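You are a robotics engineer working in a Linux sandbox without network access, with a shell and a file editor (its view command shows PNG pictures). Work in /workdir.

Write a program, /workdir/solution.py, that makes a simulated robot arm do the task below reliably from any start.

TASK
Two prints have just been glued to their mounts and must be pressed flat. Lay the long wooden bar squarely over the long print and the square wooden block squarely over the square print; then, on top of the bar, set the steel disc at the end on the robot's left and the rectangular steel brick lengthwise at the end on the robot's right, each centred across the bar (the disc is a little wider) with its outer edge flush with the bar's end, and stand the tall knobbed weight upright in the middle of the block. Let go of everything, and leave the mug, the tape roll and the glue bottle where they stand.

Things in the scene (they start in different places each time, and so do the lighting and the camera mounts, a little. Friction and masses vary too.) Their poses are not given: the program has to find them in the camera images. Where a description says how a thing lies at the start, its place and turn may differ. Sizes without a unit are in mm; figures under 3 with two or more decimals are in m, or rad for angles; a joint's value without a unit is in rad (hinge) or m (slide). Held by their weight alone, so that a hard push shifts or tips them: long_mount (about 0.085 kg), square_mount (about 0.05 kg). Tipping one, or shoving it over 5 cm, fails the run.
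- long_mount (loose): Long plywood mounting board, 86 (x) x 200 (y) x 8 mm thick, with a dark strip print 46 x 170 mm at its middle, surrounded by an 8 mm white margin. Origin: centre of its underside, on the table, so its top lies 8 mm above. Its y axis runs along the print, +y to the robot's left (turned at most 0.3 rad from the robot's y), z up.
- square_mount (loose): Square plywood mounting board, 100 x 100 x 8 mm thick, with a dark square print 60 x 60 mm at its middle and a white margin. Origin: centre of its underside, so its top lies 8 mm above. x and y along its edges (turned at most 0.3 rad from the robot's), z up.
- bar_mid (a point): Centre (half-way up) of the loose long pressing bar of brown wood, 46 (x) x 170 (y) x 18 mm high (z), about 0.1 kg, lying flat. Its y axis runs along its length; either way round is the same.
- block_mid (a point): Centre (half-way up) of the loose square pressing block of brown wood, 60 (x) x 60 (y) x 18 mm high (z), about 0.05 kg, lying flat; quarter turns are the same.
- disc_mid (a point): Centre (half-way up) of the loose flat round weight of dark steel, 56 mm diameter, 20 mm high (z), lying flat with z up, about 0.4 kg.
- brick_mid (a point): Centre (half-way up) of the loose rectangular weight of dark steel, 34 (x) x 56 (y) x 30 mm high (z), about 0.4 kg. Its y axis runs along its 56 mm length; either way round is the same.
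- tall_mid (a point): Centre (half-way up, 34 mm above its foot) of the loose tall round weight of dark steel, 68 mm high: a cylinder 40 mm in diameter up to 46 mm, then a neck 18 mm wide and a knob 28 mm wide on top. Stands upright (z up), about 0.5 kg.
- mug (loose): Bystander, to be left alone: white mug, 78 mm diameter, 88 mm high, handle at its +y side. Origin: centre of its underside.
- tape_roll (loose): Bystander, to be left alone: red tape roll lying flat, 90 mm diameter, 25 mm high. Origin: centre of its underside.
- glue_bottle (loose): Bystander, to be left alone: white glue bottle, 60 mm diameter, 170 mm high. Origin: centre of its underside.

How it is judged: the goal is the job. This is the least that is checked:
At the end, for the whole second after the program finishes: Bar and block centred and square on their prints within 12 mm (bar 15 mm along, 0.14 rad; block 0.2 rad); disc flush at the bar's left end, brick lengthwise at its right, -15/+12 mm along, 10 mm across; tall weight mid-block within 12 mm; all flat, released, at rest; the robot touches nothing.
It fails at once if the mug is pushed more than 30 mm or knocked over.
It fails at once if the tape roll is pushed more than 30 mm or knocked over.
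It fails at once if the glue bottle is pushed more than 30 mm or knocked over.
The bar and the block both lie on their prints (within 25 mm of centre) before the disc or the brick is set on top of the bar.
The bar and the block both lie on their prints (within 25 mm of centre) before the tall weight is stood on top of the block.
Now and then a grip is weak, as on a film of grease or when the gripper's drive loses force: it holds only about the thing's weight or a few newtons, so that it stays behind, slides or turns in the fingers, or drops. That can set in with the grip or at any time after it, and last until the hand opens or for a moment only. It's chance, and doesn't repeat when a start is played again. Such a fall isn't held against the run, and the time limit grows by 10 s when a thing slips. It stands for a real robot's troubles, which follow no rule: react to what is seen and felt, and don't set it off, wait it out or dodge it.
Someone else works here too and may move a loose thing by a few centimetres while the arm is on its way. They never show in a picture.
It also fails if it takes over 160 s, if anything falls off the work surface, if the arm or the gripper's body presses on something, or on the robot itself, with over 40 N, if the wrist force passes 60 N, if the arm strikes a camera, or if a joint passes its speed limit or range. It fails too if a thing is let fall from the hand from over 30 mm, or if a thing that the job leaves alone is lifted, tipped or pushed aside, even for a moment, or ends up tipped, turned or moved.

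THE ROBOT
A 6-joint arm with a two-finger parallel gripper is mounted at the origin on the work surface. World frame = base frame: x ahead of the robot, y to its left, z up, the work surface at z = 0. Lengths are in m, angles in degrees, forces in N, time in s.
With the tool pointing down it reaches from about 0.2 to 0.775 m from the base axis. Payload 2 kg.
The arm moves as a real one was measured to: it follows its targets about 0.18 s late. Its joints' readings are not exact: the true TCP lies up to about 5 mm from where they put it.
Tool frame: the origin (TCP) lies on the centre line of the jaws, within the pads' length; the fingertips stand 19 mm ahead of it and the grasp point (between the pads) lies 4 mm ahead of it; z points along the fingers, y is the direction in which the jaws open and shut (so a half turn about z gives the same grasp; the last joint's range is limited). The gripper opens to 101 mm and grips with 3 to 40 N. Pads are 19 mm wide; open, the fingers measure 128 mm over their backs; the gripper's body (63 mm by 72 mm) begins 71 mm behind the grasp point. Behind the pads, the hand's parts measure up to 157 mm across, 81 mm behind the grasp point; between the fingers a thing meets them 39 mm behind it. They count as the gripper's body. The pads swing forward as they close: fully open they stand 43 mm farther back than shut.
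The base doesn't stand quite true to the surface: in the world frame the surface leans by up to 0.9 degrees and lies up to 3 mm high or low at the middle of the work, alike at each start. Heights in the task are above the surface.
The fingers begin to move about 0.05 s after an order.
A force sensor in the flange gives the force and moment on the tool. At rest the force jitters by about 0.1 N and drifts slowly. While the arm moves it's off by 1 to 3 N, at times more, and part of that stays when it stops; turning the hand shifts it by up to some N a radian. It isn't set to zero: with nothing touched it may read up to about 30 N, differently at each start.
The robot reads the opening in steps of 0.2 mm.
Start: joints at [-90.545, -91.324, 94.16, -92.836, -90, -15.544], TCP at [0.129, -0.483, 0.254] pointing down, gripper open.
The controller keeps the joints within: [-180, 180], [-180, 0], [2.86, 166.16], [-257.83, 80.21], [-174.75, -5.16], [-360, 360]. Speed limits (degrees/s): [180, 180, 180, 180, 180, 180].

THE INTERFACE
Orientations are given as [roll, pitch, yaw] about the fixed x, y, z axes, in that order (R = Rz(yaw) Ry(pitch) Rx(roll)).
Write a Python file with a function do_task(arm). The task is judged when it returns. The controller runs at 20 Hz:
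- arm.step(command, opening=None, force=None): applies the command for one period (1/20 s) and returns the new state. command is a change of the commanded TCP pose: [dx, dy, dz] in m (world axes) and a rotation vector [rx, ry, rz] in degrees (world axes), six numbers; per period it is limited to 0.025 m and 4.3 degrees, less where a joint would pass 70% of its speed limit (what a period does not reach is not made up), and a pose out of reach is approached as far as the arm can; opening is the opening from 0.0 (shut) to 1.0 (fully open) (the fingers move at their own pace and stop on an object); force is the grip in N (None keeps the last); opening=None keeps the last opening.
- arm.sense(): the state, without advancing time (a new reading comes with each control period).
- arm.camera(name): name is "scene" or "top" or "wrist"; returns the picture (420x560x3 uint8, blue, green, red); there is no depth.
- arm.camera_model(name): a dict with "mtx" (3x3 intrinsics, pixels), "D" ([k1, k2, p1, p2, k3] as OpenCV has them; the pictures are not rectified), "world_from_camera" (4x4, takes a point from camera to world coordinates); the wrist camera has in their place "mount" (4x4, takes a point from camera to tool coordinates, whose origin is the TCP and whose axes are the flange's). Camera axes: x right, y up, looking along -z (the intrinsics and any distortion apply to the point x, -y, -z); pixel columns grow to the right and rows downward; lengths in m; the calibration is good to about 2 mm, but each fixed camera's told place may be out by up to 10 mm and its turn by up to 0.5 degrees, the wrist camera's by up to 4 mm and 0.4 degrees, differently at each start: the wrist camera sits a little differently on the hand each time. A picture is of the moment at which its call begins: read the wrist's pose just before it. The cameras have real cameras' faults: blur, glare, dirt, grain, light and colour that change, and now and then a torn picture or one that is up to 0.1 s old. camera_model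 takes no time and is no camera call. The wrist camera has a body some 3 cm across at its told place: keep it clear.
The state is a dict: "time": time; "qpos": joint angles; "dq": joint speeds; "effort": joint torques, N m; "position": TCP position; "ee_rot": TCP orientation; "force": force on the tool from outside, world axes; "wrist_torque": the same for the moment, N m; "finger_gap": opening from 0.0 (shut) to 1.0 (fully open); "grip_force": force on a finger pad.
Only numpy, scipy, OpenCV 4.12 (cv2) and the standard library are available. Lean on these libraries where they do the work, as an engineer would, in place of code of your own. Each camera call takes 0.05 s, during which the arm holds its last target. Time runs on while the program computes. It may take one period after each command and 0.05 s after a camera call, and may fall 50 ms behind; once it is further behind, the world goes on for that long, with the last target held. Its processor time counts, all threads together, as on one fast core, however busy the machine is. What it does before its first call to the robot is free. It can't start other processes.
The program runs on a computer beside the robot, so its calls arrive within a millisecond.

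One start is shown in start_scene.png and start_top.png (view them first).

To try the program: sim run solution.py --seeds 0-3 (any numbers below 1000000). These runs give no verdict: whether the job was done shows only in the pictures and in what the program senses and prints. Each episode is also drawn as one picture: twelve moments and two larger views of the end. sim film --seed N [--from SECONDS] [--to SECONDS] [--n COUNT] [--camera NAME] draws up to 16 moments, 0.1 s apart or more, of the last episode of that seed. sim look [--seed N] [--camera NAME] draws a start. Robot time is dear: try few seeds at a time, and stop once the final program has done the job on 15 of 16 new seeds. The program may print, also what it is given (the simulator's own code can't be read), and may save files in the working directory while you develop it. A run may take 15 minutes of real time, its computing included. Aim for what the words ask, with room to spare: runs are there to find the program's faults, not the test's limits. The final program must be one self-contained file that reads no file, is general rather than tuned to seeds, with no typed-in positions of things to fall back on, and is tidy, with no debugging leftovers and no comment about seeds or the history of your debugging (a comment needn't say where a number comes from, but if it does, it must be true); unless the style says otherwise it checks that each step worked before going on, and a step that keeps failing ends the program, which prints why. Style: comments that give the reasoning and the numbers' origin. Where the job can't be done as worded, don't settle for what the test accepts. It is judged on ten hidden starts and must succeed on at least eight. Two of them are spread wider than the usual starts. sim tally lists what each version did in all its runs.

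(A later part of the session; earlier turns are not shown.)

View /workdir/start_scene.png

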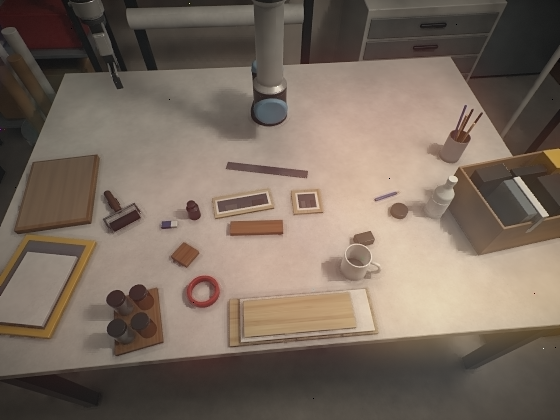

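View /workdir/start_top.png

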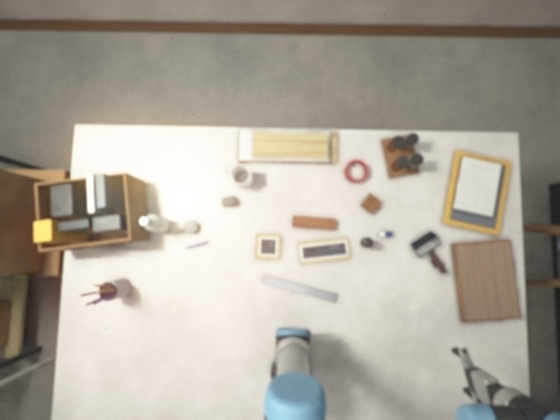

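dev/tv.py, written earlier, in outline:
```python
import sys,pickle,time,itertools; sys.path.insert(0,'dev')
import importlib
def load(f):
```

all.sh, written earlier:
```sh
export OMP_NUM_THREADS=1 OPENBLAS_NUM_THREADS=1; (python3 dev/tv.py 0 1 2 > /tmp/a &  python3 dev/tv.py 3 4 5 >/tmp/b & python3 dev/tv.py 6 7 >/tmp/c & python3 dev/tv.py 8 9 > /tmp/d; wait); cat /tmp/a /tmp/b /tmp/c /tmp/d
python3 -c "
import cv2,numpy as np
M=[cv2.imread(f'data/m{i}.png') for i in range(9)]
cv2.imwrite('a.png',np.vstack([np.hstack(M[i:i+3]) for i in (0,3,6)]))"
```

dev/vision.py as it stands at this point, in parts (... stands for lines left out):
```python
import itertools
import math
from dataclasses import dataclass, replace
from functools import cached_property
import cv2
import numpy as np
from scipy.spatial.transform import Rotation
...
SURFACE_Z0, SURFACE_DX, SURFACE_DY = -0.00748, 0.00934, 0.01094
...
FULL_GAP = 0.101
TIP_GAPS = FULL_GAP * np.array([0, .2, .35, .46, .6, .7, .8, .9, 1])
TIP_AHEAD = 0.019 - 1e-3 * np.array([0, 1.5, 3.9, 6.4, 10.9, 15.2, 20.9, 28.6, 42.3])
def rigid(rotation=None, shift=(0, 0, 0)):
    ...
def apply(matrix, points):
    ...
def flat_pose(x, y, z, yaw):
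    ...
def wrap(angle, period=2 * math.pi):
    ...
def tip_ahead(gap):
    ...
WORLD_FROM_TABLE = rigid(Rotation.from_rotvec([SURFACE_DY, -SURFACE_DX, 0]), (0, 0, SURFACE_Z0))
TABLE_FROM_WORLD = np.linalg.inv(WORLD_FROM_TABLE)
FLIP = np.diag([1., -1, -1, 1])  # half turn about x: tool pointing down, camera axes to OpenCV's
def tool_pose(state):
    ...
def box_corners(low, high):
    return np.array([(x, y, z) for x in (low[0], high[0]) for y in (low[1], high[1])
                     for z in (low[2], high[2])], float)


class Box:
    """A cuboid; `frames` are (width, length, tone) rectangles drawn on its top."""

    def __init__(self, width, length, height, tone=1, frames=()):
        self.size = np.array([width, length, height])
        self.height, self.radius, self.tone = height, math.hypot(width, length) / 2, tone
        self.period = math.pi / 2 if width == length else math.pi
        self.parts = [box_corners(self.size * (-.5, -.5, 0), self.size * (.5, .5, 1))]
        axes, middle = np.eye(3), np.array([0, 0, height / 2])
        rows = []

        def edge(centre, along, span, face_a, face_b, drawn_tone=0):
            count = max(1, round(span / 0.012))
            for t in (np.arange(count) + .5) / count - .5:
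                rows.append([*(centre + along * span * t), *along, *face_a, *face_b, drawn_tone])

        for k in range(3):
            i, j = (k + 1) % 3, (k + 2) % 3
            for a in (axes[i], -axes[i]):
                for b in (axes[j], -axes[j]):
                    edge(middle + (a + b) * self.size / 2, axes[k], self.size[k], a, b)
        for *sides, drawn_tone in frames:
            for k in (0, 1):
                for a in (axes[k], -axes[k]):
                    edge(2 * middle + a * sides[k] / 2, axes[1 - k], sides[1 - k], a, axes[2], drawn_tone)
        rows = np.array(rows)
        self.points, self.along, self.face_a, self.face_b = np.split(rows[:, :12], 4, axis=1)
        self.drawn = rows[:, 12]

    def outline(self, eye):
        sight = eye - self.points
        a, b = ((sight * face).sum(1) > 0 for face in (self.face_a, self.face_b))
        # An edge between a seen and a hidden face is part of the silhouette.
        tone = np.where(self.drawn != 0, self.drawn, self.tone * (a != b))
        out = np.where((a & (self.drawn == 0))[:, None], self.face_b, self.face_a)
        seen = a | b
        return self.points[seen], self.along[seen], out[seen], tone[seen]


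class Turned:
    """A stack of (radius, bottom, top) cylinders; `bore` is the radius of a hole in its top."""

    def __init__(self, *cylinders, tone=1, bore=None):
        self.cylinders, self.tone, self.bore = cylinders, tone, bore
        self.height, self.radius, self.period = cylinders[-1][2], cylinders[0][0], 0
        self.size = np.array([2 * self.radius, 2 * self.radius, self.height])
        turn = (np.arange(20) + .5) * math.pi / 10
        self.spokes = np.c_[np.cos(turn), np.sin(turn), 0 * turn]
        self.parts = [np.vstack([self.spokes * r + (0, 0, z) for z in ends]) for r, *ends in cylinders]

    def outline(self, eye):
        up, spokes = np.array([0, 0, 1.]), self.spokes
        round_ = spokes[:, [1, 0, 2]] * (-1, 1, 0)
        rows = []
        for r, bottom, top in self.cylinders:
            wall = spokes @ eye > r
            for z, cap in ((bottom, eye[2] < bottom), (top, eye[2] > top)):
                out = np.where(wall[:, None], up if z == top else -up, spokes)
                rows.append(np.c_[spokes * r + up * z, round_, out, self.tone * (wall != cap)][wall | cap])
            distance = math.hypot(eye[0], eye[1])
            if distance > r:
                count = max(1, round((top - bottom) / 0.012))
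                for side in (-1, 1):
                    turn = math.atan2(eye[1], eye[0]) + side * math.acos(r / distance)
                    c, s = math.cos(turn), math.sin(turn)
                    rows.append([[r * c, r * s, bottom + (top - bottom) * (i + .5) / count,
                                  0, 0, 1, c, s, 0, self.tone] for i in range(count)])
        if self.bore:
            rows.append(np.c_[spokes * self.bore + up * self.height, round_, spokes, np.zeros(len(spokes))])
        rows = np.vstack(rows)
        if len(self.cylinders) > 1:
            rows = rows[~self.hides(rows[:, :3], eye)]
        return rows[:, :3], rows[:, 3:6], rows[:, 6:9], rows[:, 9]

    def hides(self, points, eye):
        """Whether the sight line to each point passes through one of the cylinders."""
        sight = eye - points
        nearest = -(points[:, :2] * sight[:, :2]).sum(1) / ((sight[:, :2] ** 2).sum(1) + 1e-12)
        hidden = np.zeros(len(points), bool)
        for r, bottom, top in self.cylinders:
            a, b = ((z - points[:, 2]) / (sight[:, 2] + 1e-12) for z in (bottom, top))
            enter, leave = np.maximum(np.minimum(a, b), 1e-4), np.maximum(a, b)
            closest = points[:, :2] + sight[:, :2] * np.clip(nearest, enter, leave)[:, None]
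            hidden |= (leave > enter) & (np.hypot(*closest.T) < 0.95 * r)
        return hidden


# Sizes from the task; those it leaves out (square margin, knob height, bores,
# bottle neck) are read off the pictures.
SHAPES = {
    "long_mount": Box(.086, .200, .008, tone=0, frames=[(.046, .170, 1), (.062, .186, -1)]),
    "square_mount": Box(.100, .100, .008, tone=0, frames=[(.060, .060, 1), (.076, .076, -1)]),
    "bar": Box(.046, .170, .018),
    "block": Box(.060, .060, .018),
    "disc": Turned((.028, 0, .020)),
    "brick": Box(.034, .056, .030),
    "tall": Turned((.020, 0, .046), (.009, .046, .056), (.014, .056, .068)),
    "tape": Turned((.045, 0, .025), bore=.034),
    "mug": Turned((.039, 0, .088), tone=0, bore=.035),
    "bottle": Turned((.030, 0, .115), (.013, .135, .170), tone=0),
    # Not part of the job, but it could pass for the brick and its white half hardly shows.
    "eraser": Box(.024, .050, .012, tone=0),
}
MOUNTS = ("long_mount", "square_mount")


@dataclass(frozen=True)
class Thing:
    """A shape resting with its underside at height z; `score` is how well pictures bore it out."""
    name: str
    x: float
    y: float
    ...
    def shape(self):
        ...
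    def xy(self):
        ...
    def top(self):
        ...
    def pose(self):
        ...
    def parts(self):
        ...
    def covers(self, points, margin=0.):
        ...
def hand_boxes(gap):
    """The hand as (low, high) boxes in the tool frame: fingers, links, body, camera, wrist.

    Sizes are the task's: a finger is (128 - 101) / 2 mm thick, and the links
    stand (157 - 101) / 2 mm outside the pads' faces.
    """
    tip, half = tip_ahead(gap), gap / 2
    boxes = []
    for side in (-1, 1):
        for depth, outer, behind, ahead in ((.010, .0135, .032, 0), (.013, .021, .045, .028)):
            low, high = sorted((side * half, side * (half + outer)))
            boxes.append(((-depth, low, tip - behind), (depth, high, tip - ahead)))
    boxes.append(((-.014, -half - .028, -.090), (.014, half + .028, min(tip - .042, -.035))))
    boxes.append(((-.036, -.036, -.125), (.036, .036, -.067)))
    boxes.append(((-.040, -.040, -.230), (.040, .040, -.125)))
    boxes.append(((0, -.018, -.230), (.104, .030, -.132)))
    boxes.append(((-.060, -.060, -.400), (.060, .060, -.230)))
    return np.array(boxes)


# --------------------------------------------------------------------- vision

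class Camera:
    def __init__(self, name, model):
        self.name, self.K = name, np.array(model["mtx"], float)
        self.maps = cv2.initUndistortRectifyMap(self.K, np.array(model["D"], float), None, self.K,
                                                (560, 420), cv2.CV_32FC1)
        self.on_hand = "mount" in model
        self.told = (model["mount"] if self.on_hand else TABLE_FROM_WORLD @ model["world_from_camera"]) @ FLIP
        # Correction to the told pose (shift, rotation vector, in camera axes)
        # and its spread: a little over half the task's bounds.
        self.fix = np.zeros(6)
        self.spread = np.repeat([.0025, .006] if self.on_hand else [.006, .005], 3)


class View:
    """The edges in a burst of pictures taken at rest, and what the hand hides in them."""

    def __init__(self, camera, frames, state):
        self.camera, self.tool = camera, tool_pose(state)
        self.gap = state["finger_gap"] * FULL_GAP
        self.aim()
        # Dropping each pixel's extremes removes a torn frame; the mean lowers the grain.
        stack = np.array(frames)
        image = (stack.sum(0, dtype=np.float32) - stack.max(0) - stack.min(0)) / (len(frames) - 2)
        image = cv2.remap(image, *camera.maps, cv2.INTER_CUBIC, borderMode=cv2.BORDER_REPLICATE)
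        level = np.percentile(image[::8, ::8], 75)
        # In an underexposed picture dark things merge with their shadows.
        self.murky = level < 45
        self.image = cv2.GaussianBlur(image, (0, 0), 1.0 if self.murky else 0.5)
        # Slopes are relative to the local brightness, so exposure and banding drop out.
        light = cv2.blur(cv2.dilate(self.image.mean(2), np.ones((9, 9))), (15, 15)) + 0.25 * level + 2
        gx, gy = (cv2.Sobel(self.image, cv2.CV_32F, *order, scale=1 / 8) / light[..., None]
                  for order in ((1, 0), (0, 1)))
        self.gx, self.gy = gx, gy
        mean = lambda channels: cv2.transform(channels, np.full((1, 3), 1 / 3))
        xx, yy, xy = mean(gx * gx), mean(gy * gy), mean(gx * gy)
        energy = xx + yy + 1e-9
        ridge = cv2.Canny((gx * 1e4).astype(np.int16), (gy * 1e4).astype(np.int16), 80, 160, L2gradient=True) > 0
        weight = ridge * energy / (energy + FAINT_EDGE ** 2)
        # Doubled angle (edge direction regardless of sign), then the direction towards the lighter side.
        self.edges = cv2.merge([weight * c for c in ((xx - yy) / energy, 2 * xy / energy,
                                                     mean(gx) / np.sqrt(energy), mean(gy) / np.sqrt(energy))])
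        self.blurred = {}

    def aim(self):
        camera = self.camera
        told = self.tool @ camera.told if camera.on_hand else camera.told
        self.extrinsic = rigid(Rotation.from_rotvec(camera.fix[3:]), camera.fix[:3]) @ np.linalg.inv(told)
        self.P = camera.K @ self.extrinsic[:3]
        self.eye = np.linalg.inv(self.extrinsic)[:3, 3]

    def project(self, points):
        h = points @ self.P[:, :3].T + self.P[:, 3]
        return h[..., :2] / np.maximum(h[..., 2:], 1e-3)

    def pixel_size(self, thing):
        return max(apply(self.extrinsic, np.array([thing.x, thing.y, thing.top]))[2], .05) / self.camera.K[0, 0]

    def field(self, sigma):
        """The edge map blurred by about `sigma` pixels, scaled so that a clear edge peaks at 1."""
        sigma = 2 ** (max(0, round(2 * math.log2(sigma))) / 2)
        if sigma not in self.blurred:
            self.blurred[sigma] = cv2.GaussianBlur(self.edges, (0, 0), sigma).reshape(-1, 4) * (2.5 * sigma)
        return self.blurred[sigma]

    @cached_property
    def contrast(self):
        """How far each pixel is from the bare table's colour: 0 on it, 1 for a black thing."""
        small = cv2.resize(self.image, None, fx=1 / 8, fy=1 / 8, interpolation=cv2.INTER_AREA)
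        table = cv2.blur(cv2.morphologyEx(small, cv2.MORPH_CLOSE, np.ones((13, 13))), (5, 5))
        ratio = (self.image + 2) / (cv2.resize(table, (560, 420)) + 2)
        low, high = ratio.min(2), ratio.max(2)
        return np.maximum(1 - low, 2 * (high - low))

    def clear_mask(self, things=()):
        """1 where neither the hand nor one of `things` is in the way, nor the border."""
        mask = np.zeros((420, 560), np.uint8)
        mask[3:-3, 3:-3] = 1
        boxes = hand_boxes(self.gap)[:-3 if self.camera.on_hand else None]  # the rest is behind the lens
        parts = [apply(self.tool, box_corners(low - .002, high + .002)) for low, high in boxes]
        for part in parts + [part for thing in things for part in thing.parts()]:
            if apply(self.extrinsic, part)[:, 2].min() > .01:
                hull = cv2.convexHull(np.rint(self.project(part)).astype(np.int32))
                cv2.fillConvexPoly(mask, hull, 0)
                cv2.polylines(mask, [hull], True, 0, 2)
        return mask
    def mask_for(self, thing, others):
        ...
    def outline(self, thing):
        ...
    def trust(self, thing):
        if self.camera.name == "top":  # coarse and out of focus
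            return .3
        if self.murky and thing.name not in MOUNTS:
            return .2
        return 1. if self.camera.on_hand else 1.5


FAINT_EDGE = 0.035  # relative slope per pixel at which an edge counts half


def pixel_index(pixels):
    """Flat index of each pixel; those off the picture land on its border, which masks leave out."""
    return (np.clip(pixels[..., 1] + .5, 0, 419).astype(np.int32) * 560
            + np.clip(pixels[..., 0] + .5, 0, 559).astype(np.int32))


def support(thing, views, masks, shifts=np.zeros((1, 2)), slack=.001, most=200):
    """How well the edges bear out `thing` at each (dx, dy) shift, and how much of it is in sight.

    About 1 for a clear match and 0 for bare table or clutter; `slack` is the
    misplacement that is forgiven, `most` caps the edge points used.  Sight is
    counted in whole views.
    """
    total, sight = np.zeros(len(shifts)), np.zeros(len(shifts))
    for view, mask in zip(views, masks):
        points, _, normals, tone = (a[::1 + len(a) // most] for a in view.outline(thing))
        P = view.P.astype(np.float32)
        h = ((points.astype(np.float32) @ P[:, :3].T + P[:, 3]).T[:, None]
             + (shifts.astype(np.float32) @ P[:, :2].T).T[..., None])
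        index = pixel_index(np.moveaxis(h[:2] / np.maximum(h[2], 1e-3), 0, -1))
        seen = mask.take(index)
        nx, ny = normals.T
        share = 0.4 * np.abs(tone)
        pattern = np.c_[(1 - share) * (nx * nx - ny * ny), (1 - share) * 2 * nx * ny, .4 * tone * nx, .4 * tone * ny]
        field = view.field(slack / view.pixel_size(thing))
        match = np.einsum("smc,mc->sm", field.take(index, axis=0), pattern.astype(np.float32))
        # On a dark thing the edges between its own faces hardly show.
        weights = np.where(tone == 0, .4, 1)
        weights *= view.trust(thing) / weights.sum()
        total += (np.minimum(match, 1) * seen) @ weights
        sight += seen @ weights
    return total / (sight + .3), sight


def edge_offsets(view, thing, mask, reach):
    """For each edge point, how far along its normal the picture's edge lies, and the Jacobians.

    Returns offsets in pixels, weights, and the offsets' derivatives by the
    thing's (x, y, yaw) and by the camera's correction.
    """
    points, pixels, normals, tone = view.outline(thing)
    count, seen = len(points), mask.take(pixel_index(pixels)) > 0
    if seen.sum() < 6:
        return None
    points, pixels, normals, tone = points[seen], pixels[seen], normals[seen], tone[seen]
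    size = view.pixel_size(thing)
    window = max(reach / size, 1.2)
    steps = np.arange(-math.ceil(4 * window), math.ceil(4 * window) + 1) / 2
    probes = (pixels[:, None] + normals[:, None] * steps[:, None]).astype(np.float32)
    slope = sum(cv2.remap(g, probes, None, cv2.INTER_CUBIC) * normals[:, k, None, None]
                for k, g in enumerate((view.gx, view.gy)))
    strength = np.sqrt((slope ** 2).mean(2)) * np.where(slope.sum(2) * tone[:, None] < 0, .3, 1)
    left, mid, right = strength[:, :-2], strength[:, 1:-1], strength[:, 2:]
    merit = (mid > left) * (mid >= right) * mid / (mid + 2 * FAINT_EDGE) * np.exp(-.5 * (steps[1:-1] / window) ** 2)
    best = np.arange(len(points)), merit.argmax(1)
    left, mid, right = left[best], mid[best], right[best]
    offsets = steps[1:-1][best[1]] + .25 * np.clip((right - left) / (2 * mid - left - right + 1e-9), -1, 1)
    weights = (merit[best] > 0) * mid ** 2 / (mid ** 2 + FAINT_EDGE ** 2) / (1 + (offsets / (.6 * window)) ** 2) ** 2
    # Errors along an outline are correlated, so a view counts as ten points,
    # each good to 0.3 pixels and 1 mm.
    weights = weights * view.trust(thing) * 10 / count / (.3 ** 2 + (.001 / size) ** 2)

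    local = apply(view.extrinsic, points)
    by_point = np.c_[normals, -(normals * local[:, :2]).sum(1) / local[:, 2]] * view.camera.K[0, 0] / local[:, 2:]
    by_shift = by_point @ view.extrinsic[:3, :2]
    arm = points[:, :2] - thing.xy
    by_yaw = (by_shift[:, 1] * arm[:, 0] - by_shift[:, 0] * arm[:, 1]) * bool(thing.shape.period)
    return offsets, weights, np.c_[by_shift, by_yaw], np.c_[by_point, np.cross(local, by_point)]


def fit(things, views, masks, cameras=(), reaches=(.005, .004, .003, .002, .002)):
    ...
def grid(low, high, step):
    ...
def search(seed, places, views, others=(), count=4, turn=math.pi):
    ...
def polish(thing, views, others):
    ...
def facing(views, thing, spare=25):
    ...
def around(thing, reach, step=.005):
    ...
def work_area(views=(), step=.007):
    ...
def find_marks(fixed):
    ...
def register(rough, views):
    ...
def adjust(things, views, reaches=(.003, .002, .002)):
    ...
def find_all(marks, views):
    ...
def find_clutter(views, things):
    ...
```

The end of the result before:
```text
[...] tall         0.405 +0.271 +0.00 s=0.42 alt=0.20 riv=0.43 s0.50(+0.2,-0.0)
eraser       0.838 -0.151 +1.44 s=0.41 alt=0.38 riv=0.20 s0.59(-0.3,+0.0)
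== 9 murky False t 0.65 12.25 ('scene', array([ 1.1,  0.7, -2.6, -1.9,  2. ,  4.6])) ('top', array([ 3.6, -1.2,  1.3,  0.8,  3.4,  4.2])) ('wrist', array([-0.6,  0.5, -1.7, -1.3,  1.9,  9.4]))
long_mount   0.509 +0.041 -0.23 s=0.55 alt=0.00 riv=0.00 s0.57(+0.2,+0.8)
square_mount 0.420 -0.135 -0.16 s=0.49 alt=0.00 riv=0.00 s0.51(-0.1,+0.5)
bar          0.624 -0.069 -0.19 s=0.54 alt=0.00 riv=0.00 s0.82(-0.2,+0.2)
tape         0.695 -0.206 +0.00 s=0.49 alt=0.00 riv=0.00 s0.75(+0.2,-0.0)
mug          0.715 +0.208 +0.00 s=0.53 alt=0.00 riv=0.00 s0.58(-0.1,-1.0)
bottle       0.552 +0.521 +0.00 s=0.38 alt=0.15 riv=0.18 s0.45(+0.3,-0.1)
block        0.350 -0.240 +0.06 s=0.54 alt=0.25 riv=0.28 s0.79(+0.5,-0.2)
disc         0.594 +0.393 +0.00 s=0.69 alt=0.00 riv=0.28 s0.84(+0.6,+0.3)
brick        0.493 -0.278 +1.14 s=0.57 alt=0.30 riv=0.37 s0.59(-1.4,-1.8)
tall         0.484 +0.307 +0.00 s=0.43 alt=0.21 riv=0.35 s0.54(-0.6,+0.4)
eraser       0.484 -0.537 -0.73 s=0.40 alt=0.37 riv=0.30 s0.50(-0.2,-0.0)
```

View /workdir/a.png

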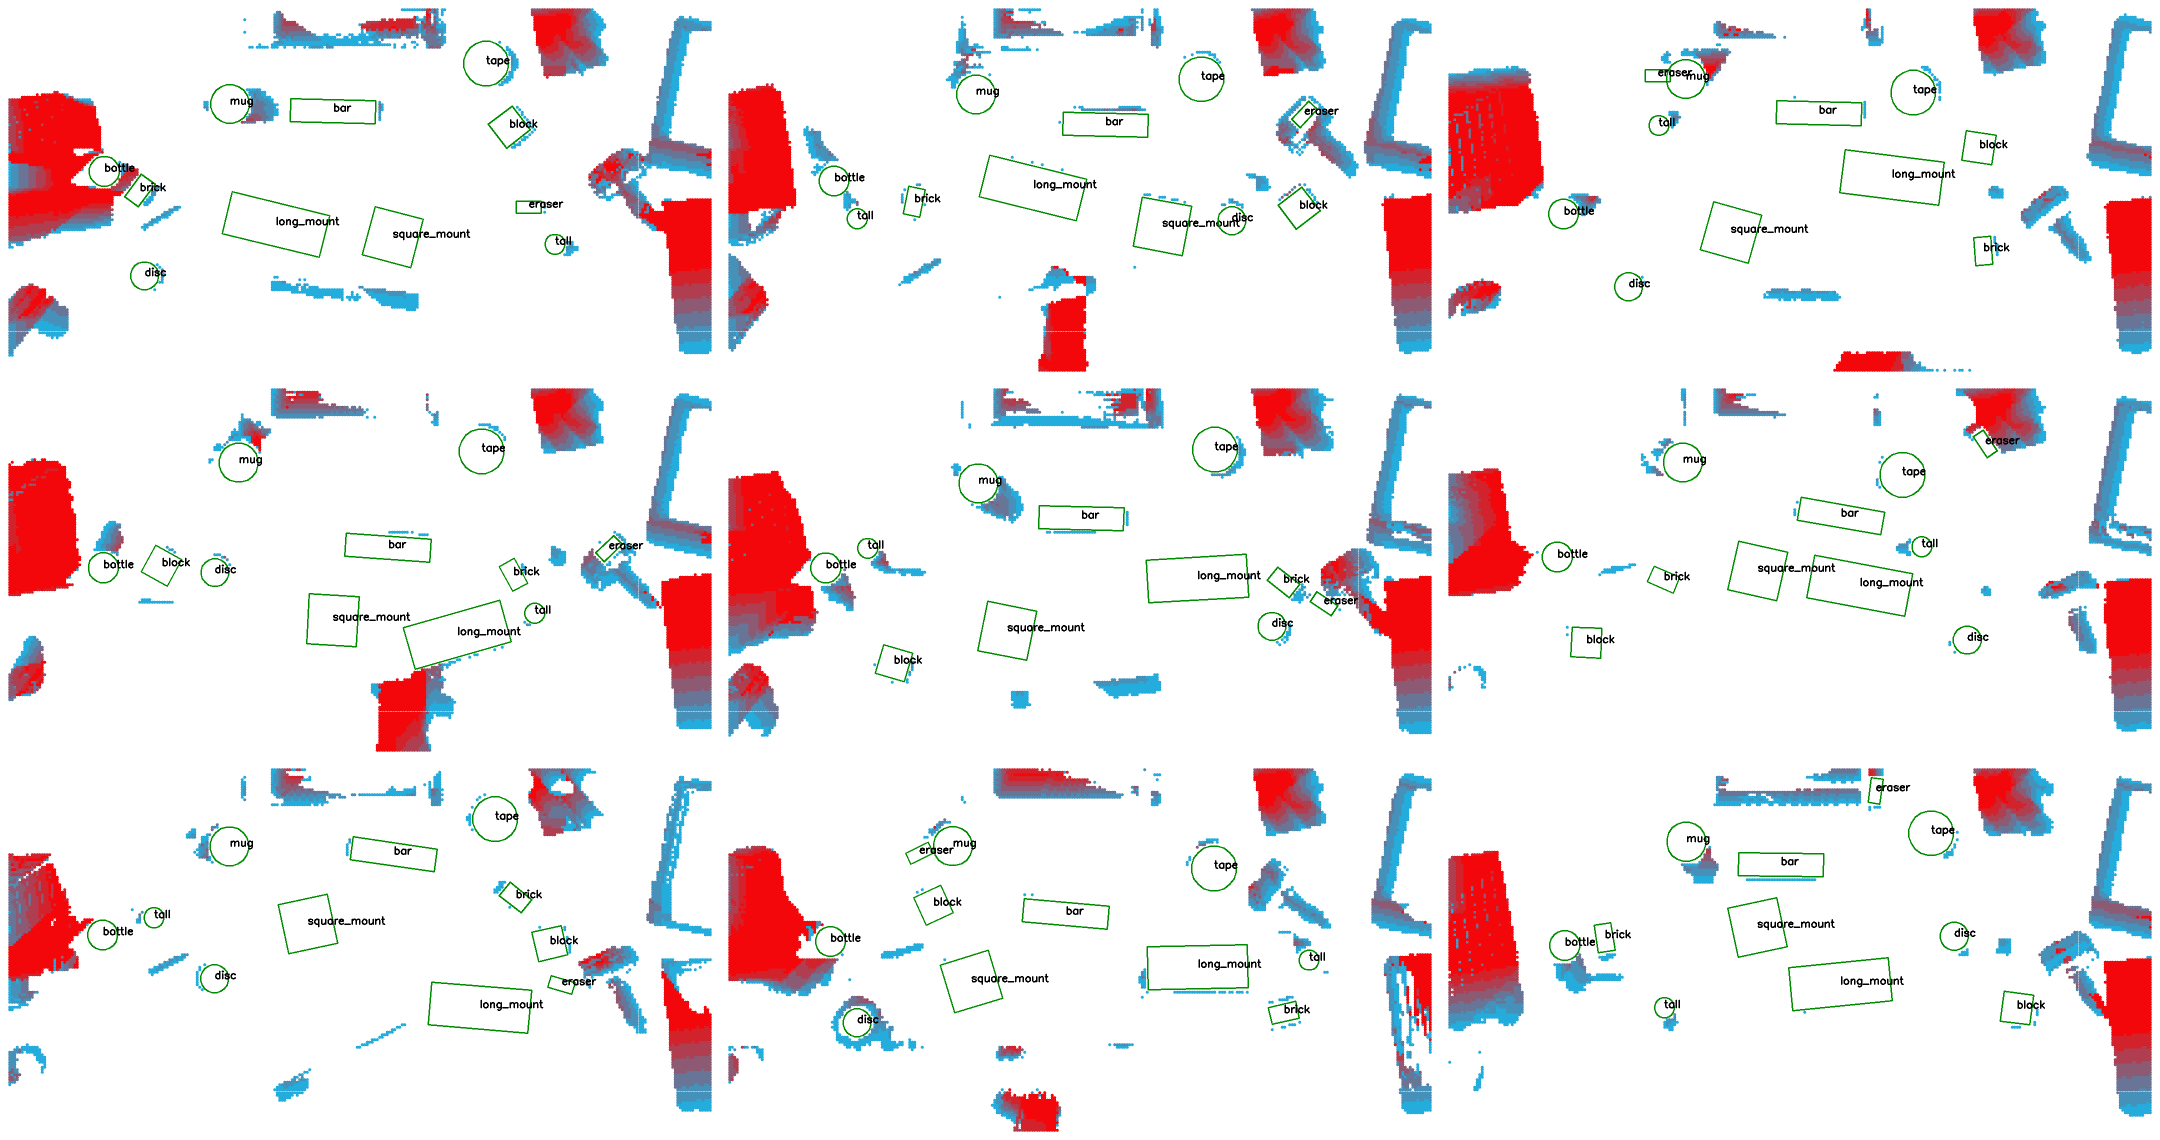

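```bash
cd /workdir; cat > dev/crop.py <<'E'
import sys; sys.path.insert(0,'dev')
from tv import *
rows=[]
for i,name in [a.split(':') for a in sys.argv[1:]]:
    cams,views=load(f'data/s_{i}.pk'); th,fix=pickle.load(open(f'data/r{i}.pk','rb'))
    for n in cams: cams[n].fix=fix[n]
    for v in views: v.aim()
    t=[t for t in th if t.name==name][0]; r=[]
    for v in V.facing(views,t,-10)[:5]:
        im=cv2.copyMakeBorder(draw(v,th,6),200,200,200,200,0); u,w=(v.project(np.array([t.x,t.y,t.top/2]))*6+200).astype(int)
        r.append(im[w-200:w+200,u-200:u+200])
    rows.append(np.hstack(r+[r[0]*0]*(5-len(r))))
cv2.imwrite('a.png',np.vstack(rows))
E
python3 dev/crop.py 6:block 9:block 0:tall 9:brick
```

View /workdir/a.png

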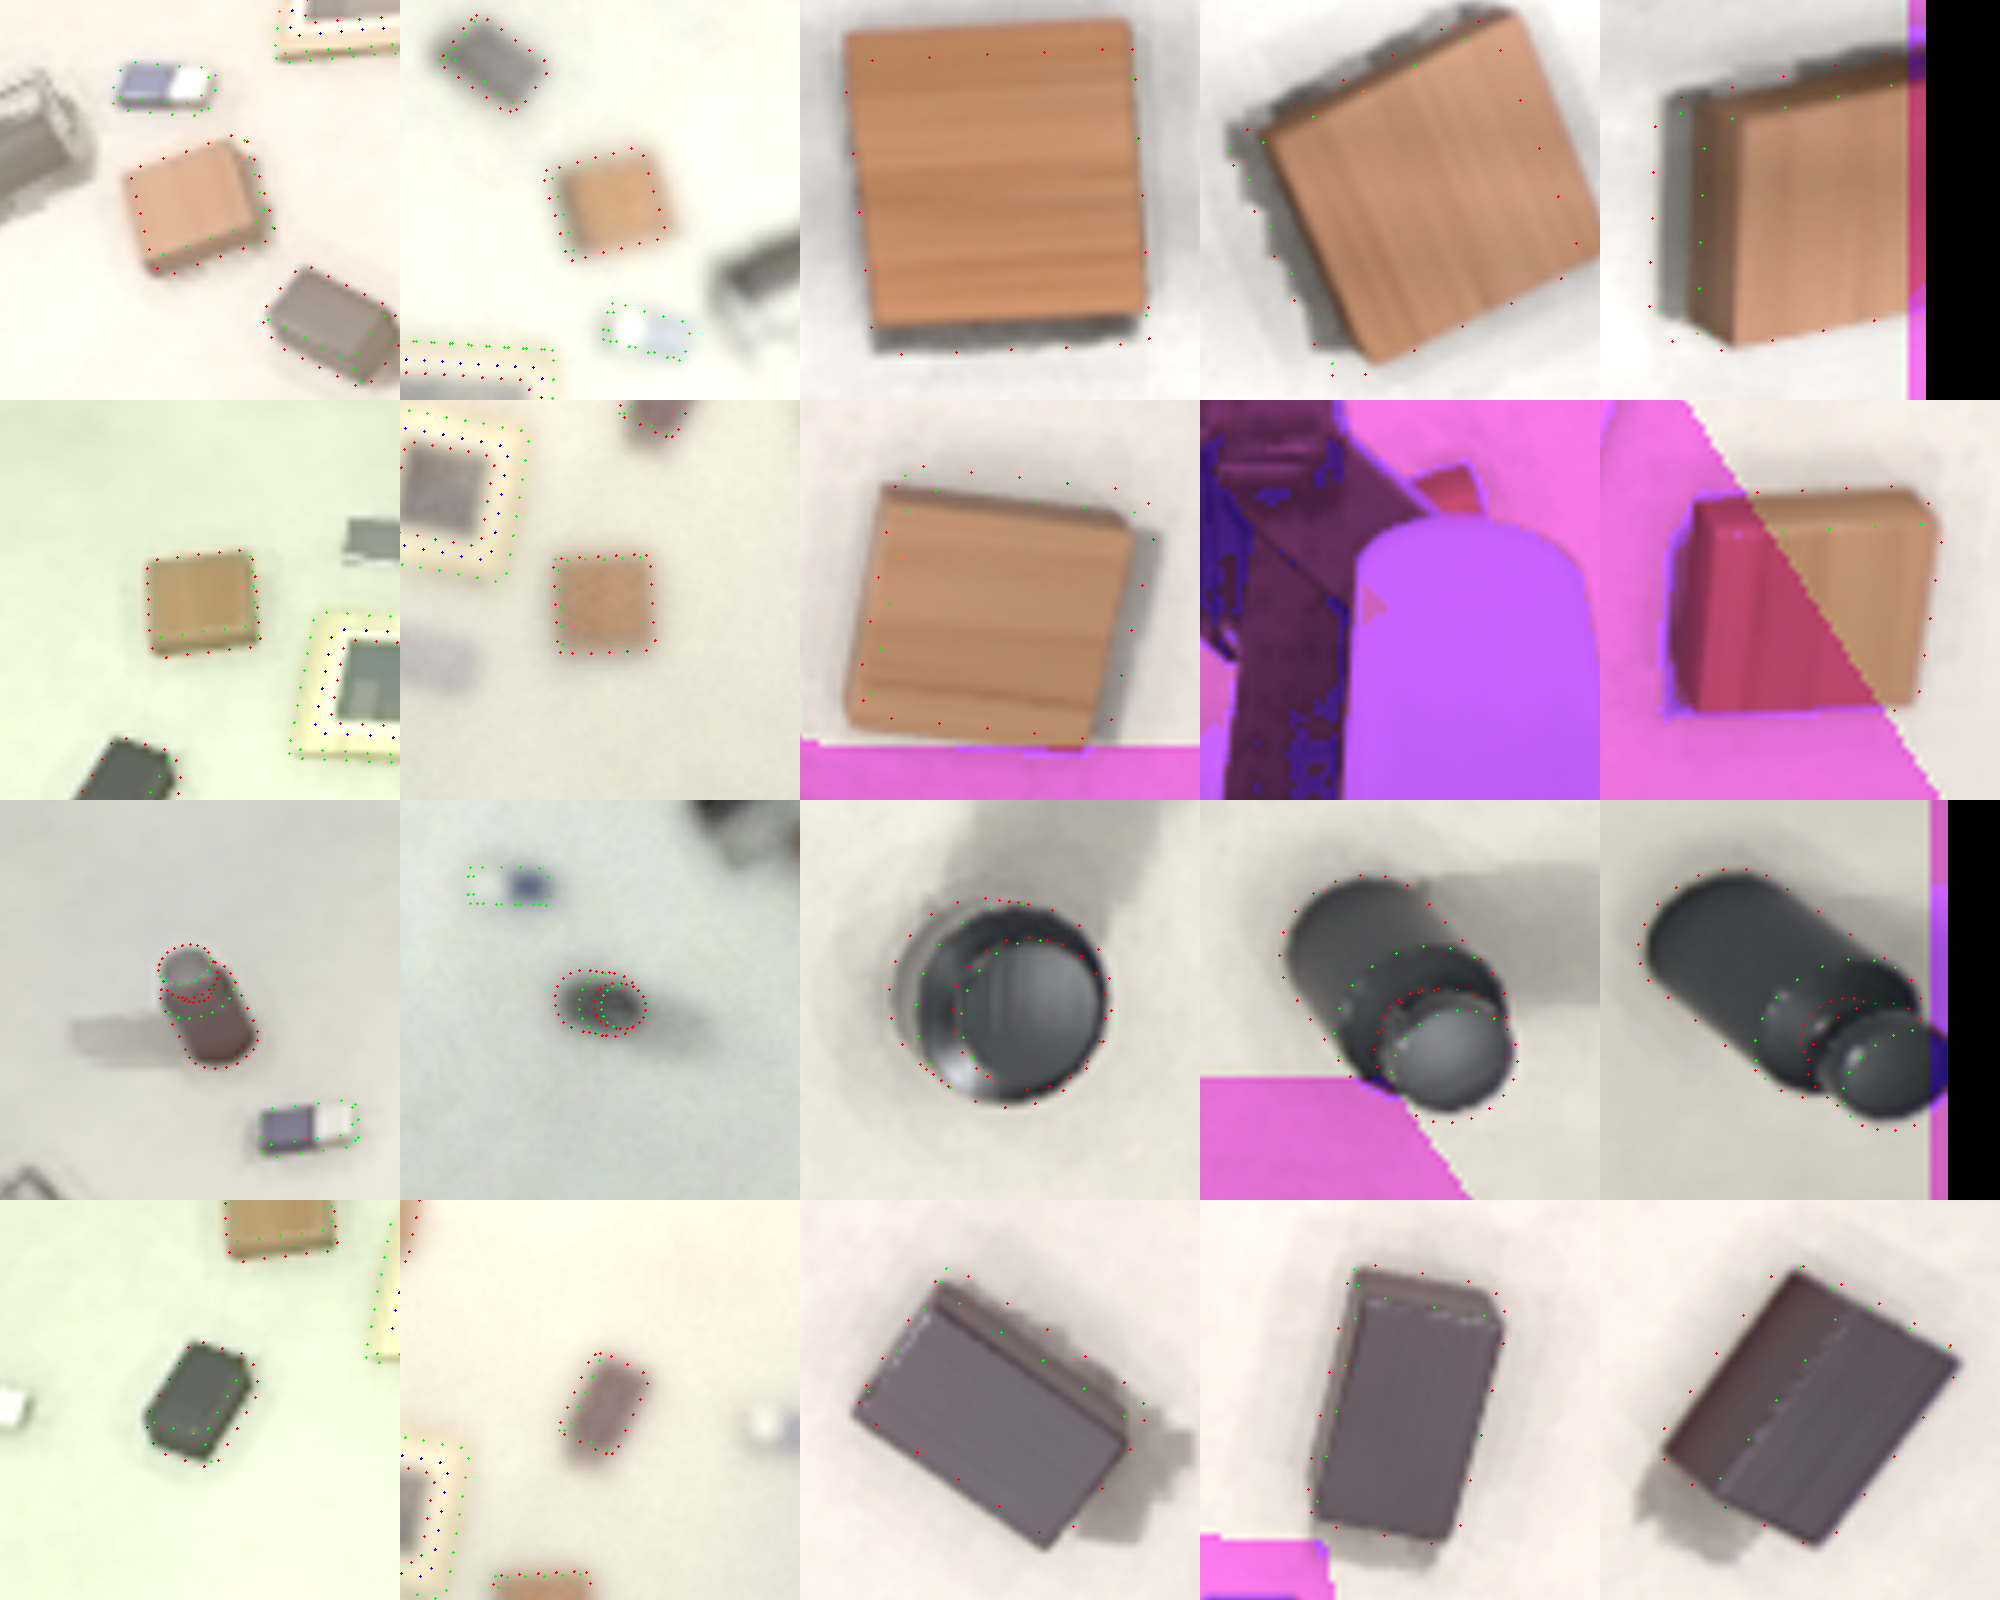

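```bash
cd /workdir; python3 - <<'E'
s=open('dev/vision.py').read()
def rep(a,b):
    global s
    assert s.count(a)==1,a
    s=s.replace(a,b)
a=s.index('        # Slopes are relative'); b=s.index('    def aim(self)')
s=s[:a]+'''        self.floor = 0.25 * level + 2  # added to brightness before dividing, to keep grain down

'''+s[b:]
a=s.index('    def field(self'); b=s.index('    @cached_property\n    def contrast')
s=s[:a]+'''    @cached_property
    def shade_edges(self):
        """Slopes relative to the local brightness, so that exposure and banding drop out."""
        light = cv2.blur(cv2.dilate(grey(self.image), np.ones((9, 9))), (15, 15)) + self.floor
        return Edges(self.image, 1 / light[..., None])

    @cached_property
    def wood_edges(self):
        """Mostly slopes of redness, which brown wood has and its shadow has not."""
        logs = np.log(np.maximum(self.image, 0) + self.floor / 2)
        return Edges(cv2.transform(logs, np.array([[.9, 0, -.9], [0, 1.5, -1.5], [.1, .1, .1]])), 1)

    def edges_for(self, thing):
        return self.wood_edges if thing.name in WOODS and not self.murky else self.shade_edges

'''+s[b:]
rep('''class View:''','''FAINT_EDGE = 0.045  # relative slope per pixel at which an edge counts half


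def grey(image):
    return cv2.transform(image, np.full((1, 3), 1 / 3))


class Edges:
    """The slopes of a three-channel image, and a map of its thinned edges."""

    def __init__(self, image, gain):
        self.slopes = gx, gy = [cv2.Sobel(image, cv2.CV_32F, *order, scale=1 / 8) * gain
                                for order in ((1, 0), (0, 1))]
        xx, yy, xy = grey(gx * gx), grey(gy * gy), grey(gx * gy)
        energy = xx + yy + 1e-9
        ridge = cv2.Canny((gx * 1e4).astype(np.int16), (gy * 1e4).astype(np.int16), 80, 160, L2gradient=True) > 0
        weight = ridge * energy / (energy + FAINT_EDGE ** 2)
        # Doubled angle (direction regardless of sign), then the direction towards the lighter side.
        self.map = cv2.merge([weight * c for c in ((xx - yy) / energy, 2 * xy / energy,
                                                   grey(gx) / np.sqrt(energy), grey(gy) / np.sqrt(energy))])
        self.blurred = {}

    def field(self, sigma):
        """The map blurred by about `sigma` pixels, scaled so that a clear edge peaks at 1."""
        sigma = 2 ** max(0, round(math.log2(sigma)))
        if sigma not in self.blurred:
            self.blurred[sigma] = cv2.GaussianBlur(self.map, (0, 0), sigma).reshape(-1, 4) * (2.5 * sigma)
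        return self.blurred[sigma]


class View:''')
rep('''FAINT_EDGE = 0.035  # relative slope per pixel at which an edge counts half


''','')
rep('view.field(slack','view.edges_for(thing).field(slack')
rep('enumerate((view.gx, view.gy))','enumerate(view.edges_for(thing).slopes)')
rep('MOUNTS = ("long_mount", "square_mount")\n','MOUNTS = ("long_mount", "square_mount")\nWOODS = ("bar", "block")\n')
rep('(.020, 0, .046), (.009, .046, .056), (.014, .056, .068)','(.020, 0, .045), (.0135, .058, .066)')
open('dev/vision.py','w').write(s)
E
bash dev/all.sh > /tmp/all; grep -E "==|block|bar" /tmp/all | cut -c1-190
cat > dev/kin.py <<'E'
import sys; sys.path.insert(0,'dev')
from tv import *
from dataclasses import replace
from scipy.spatial.transform import Rotation as Rot
np.set_printoptions(precision=2,suppress=True,linewidth=170)
DH=[(.1625,0,np.pi/2),(0,-.425,0),(0,-.3922,0),(.1333,0,np.pi/2),(.0997,0,-np.pi/2),(.0996,0,0)]
def frames(q):
    T=V.flat_pose(0,0,0,np.pi); F=[]
    for a,(d,l,al) in zip(np.radians(q),DH):
        F.append(T); T=T@V.flat_pose(0,0,d,a)@V.rigid(Rot.from_rotvec([al,0,0]),(l,0,0))
    return F,T
if __name__=='__main__':
  D=[]
  for i in (0,1,4,6,9):
    d=pickle.load(open(f'data/s_{i}.pk','rb')); cams,views=load(f'data/s_{i}.pk'); th,fix=pickle.load(open(f'data/r{i}.pk','rb'))
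    for n in cams: cams[n].fix=fix[n]
    for v,k in zip(views[2:],range(8,23,3)): v.st=d['shots'][k][1]; v.t0=v.tool.copy()
    th=[t for t in th if t.name not in('eraser','bottle')]
    for v in views: v.aim()
    D.append([cams,views,th,[[v.mask_for(t,th) for v in views] for t in th]])
  for v in D[0][1][2:]: print((np.linalg.inv(frames(v.st['qpos'])[1])@V.WORLD_FROM_TABLE@v.tool)[:3].ravel()*[1,1,1,1e3][0], (np.linalg.inv(frames(v.st['qpos'])[1])@V.WORLD_FROM_TABLE@v.tool)[:3,3]*1e3)
  # shared: 6 joint offsets + table plane (z, rx, ry) as seen by the hand
  p=np.zeros(9); sig=np.r_[1e-5,[.006]*5,.004,.006,.006]
  def tool(v,p):
    q=v.st['qpos']; E=frames(q+np.degrees(p[:6]))[1]@np.linalg.inv(frames(q)[1])
    return V.rigid(Rot.from_rotvec([p[7],p[8],0]),(0,0,p[6]+.5*p[8]))@V.TABLE_FROM_WORLD@E@V.WORLD_FROM_TABLE@v.t0
  for it,reach in enumerate([.003]*4+[.004]*6+[.003]*4):
    n=9+sum(18+3*len(d[2]) for d in D); H=np.zeros((n,n)); g=np.zeros(n); H[:9,:9]=np.diag((sig if it>3 else sig*1e-4)**-2.); g[:9]=-p/sig**2; o=9; cost=[]; tot=0
    for cams,views,th,masks in D:
        cl=list(cams.values()); pr=np.concatenate([c.spread for c in cl]+[[.005,.005,.1]]*len(th))**-2.; m=len(pr)
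        H[o:o+m,o:o+m]+=np.diag(pr); g[o:o+18]-=pr[:18]*np.concatenate([c.fix for c in cl])
        for j,v in enumerate(views):
            G=np.zeros((6,9))
            if v.camera.on_hand:
                for k in range(9):
                    v.tool=tool(v,p+np.eye(9)[k]*1e-5); v.aim(); E1=v.extrinsic; v.tool=tool(v,p); v.aim(); d=E1@np.linalg.inv(v.extrinsic)
                    G[:,k]=np.r_[d[:3,3],Rot.from_matrix(d[:3,:3]).as_rotvec()]/1e-5
            for k,t in enumerate(th):
                f=V.edge_offsets(v,t,masks[k][j],reach)
                if f is None: continue
                e,w,Jt,Jc=f; J=np.c_[Jt,Jc,Jc@G]; c=np.r_[o+18+3*k+np.arange(3),o+6*cl.index(v.camera)+np.arange(6),np.arange(9)]
                H[np.ix_(c,c)]+=J.T*w@J; g[c]+=J.T@(w*e); tot+=w.sum()
                if v.camera.name!='top' and len(e)>15 and it in(3,13): cost.append(np.linalg.norm(V.fit([t],[v],[[masks[k][j]]])[0].xy-t.xy))
        o+=m
    x=np.linalg.solve(H,g); p+=x[:9]; o=9
    for d in D:
        for c in d[0].values(): c.fix=c.fix+x[o:o+6]; o+=6
        for k,t in enumerate(d[2]): d[2][k]=replace(t,x=t.x+x[o],y=t.y+x[o+1],yaw=t.yaw+x[o+2]); o+=3
        for v in d[1]:
            if v.camera.on_hand: v.tool=tool(v,p)
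            v.aim()
    print(it,p*1e3,round(tot), np.percentile(cost,[50,90])*1e3 if cost else '')
  print(np.sqrt(np.diag(np.linalg.inv(H))[:9])*1e3)
  for d in D: print(*[c.fix*1e3 for c in d[0].values()])
E
python3 dev/kin.py
```

```text
== 0 murky False t 0.15 13.47 ('scene', array([-0.2,  2.6, -1.5,  0.1,  5. ,  0.9])) ('top', array([ 1.6, -6.3,  1.6,  5.1,  1.4,  2.6])) ('wrist', array([ 2.4,  0.6,  1.2, -5.8, -3.9, 10.3]
bar          0.678 +0.054 -0.02 s=0.53 alt=0.00 riv=0.00 s0.57(-0.6,-0.7) t0.30(+0.2,-0.1) w0.48(+0.9,+2.6) w0.75(-0.0,+0.5) w0.55(-0.8,-2.1)
block        0.646 -0.299 +0.66 s=0.68 alt=0.24 riv=0.34 s0.72(+0.1,-0.8) t0.35(-0.4,+1.2) w0.69(-0.8,+0.8) w0.98(+0.0,+0.2) w0.61(+0.2,+0.4)
== 1 murky False t 0.21 14.25 ('scene', array([-4.4, -3.2, -8.2,  2.3, -0.2,  2.1])) ('top', array([-0.4,  1.5,  1.3, -1.2,  0.5,  4.9])) ('wrist', array([ 0.4, -1.2,  2.6, -3.3, -2.9,  4. ]
bar          0.650 -0.051 -0.03 s=0.51 alt=0.00 riv=0.00 s0.47(-0.6,+0.0) t0.31(+0.2,+1.2) w0.62(+0.5,+0.2) w0.64(-0.3,-0.0)
block        0.483 -0.439 +0.66 s=0.67 alt=0.18 riv=0.41 s0.62(+0.3,-0.7) t0.28(-1.4,+1.4) w0.84(-0.2,+0.4) w0.82(+0.2,-0.2)
== 2 murky True t 0.13 9.27 ('scene', array([-3.4,  1.3, -5. , -0.8, -4.7,  2.3])) ('top', array([ 2.2,  0.4,  4. , -0.5,  1.1,  3. ])) ('wrist', array([-0.2, -0.5,  0.6,  1.3,  0.8,  9.7]))
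bar          0.673 -0.038 -0.02 s=0.42 alt=0.00 riv=0.00 s0.57(+0.1,-0.2) t0.20(+1.4,+0.7) w0.44(+0.2,+1.6) w0.37(-1.0,-0.2)
block        0.605 -0.359 -0.16 s=0.38 alt=0.21 riv=0.00 s0.54(-0.1,-0.3) t0.19(+1.5,+0.3) w0.31(-1.2,+0.9) w0.29(-0.8,+1.5) w0.11(-1.0,+3.2)
== 3 murky True t 0.20 7.57 ('scene', array([-1.9,  5.5, -0.7, -3. , -0.4,  0.6])) ('top', array([-3.2,  1.4,  2.6, -1.1, -3.1,  1.8])) ('wrist', array([-1.5,  1.6,  0.3, -5.9, -3.3,  2.7]))
bar          0.562 -0.058 -0.07 s=0.42 alt=0.00 riv=0.00 s0.53(-0.2,-0.1) t0.39(+0.2,-0.8) w0.44(+0.7,+1.4) w0.36(-0.7,+0.1)
block        0.525 +0.396 -0.51 s=0.40 alt=0.18 riv=0.38 s0.49(+0.1,-0.0) t0.34(+0.1,+1.5) w0.51(-0.3,-2.1) w0.24(-3.0,-1.0)
== 4 murky False t 0.21 12.58 ('scene', array([-3.7,  2.8, -0.9, -3.2, -0.6,  4.1])) ('top', array([ 5.5, -0.3, -0.5,  0.1,  5. ,  3.1])) ('wrist', array([ 1.7,  0.1,  0.2, -4.4, -6.6,  7.8]
bar          0.624 -0.003 -0.02 s=0.55 alt=0.00 riv=0.00 s0.57(-0.3,-0.4) t0.32(+0.8,-0.9) w0.58(+0.2,+2.8) w0.66(+0.0,+0.3)
block        0.333 +0.373 -0.30 s=0.52 alt=0.20 riv=0.30 s0.61(+1.0,-1.0) t0.27(+1.0,+0.4) w0.46(-1.6,+2.2) w0.66(+0.0,+0.2)
== 5 murky True t 0.15 7.73 ('scene', array([-2.6,  5.8,  4.2, -3.8, -0.8,  3.5])) ('top', array([-2.9, -0.5,  2.9,  0.7, -2.2,  2.3])) ('wrist', array([-1.2,  1. , -0.6, -1.7, -2. ,  8.2]))
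bar          0.629 -0.081 -0.17 s=0.46 alt=0.00 riv=0.00 s0.55(-0.2,+0.0) t0.38(+1.8,-0.9) w0.65(+0.4,+0.2) w0.46(-0.7,-0.3)
block        0.374 +0.427 -0.04 s=0.39 alt=0.00 riv=0.30 s0.50(-0.4,+0.3) t0.36(-0.8,-1.3)
== 6 murky False t 0.19 12.18 ('scene', array([-0.4,  8.3,  0.7, -1.4,  5.7,  4.6])) ('top', array([ 4.6,  0.5,  0.2, -0.8,  4.2,  2.4])) ('wrist', array([ 2. ,  1.4,  0.1, -4.9, -6.2,  9.5]
bar          0.712 -0.067 -0.15 s=0.59 alt=0.00 riv=0.00 s0.56(+0.1,+0.2) t0.45(+0.0,-0.9) w0.81(+0.3,+0.2) w0.74(-0.3,-0.9)
block        0.535 -0.386 +0.24 s=0.51 alt=0.19 riv=0.10 s0.50(+0.3,+0.8) t0.30(-0.1,-0.9) w0.73(-0.1,-0.0) w0.63(+0.6,-0.6) w0.36(+0.4,-3.4)
== 7 murky True t 0.22 9.29 ('scene', array([-3.7,  1.3, -2.5, -4.1, -3.1,  4.9])) ('top', array([ 5.1, -1.2, -0.9,  1.3,  4.9, -1.9])) ('wrist', array([-0.9,  1. ,  0.2, -3.4, -0.4,  6.8]))
bar          0.593 +0.029 -0.09 s=0.41 alt=0.00 riv=0.00 s0.62(-0.1,-0.1) t0.39(+0.9,+1.6) w0.12(-2.9,+1.4) w0.14(-3.1,-0.9) w0.05(-3.2,-0.9)
block        0.612 +0.294 +0.45 s=0.46 alt=0.18 riv=0.36 s0.76(-0.1,+0.1) t0.30(-2.3,+2.0) w0.16(+0.6,+0.3) w0.13(+0.2,-0.2) w0.10(-0.4,+0.8)
== 8 murky True t 0.17 7.73 ('scene', array([ 0.3, -0.2,  1.1,  2.8,  0.8,  2.2])) ('top', array([ 3.5,  0.5,  0.8, -0.8,  3. ,  3.9])) ('wrist', array([ 0.3,  0.7, -0.6,  0.2, -2.4,  3.6]))
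bar          0.689 +0.038 -0.01 s=0.44 alt=0.00 riv=0.00 s0.58(+0.4,-0.2) t0.47(-0.4,+0.7) w0.25(+0.8,+1.6) w0.43(-0.3,+0.3)
block        0.403 -0.433 -0.12 s=0.39 alt=0.22 riv=0.28 s0.56(-0.5,-0.2) t0.33(-0.5,-0.2) w0.08(+0.1,+0.2) w0.16(+1.6,+1.3) w0.27(+1.3,+2.0)
== 9 murky False t 0.18 13.14 ('scene', array([ 1. ,  1.9, -1.5, -0.5,  1.7,  5.5])) ('top', array([ 3.5, -1.2,  1. ,  0.7,  3.6,  3.6])) ('wrist', array([-0.4,  0.3, -1.5, -2.5,  1.4,  9.5]
bar          0.624 -0.069 -0.19 s=0.50 alt=0.00 riv=0.00 s0.57(-0.1,-0.2) t0.42(+0.1,+0.5) w0.50(+0.8,+0.1) w0.58(+0.0,+1.4)
block        0.353 -0.240 +0.06 s=0.39 alt=0.23 riv=0.28 s0.52(-1.7,-0.6) t0.28(-0.3,+0.7) w0.31(+1.1,+0.7)
[ 0.    1.   -0.   -0.   -1.    0.    0.    0.    0.   -0.    1.    0.21] [ -0.65   0.29 214.42]
[ 0.    1.   -0.   -0.   -1.    0.    0.   -0.    0.    0.    1.    0.21] [ -0.62  -0.35 214.43]
[ 0.    1.   -0.   -0.   -1.    0.    0.   -0.    0.    0.    1.    0.21] [ -0.66  -0.26 214.43]
[ 0.    1.    0.   -0.   -1.    0.    0.   -0.    0.   -0.    1.    0.21] [ -0.71  -0.02 214.43]
[ 0.    1.   -0.   -0.   -1.    0.    0.   -0.    0.    0.    1.    0.21] [ -0.06  -0.7  214.42]
0 [-0. -0. -0. -0. -0. -0.  0. -0. -0.] 2756 
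1 [-0. -0. -0. -0. -0. -0.  0. -0. -0.] 2768 
2 [-0. -0. -0. -0. -0. -0.  0. -0. -0.] 2775 
3 [-0. -0. -0. -0. -0. -0.  0. -0. -0.] 2779 [0.68 2.3 ]
4 [ 0.    1.   -2.3  -3.59 -1.73 -6.96  0.57 -0.58  1.19] 2918 
5 [ 0.    2.21 -3.38 -6.26 -2.77 -6.09  1.39 -0.72  1.53] 3038 
6 [ 0.    2.96 -3.86 -7.83 -3.42 -5.47  1.96 -0.77  1.7 ] 3106 
7 [-0.    3.44 -4.17 -8.63 -3.84 -5.06  2.31 -0.8   1.68] 3136 
8 [-0.    3.74 -4.37 -9.06 -4.11 -4.78  2.5  -0.77  1.54] 3148 
9 [-0.    3.97 -4.49 -9.29 -4.29 -4.59  2.64 -0.77  1.43] 3155 
10 [-0.    3.63 -4.7  -9.01 -4.46 -4.45  2.38 -0.84  1.66] 3053 
11 [-0.    3.57 -4.69 -9.03 -4.55 -4.37  2.35 -0.87  1.69] 3053 
12 [-0.    3.6  -4.68 -9.07 -4.61 -4.3   2.37 -0.86  1.68] 3054 
13 [-0.    3.62 -4.68 -9.1  -4.66 -4.26  2.38 -0.85  1.68] 3055 [0.29 0.73]
[0.01 3.03 3.98 3.57 0.77 2.54 2.09 0.78 2.35]
[ 1.6  -0.77 12.28  2.11  5.02 -2.69] [-0.05 -3.2   3.98  2.89 -0.02  1.76] [ 1.04  2.45  2.26 -2.42  2.51  4.5 ]
[-1.75 -5.13  4.52  4.91 -0.77 -1.7 ] [-1.26  3.87  6.32 -2.96 -0.96  3.42] [-0.15 -0.6   3.79 -1.04  1.38 -3.4 ]
[ 0.42  1.23 11.06 -0.13 -1.86 -0.63] [ 3.79  2.43  3.86 -1.77  3.03  0.25] [ 0.    0.78 -0.52 -2.08 -0.33  0.59]
[ 3.46  5.27 13.72  1.08  4.75  0.19] [ 2.77  4.35  3.22 -3.66  2.23  0.6 ] [-0.76  2.94 -0.39 -2.43  3.13  2.53]
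[ 2.17 -2.3  11.48  1.88  1.63  2.53] [ 2.55  2.65  5.81 -2.34  2.4   5.04] [ 0.89  1.69 -1.47 -4.42  1.81  2.83]
```

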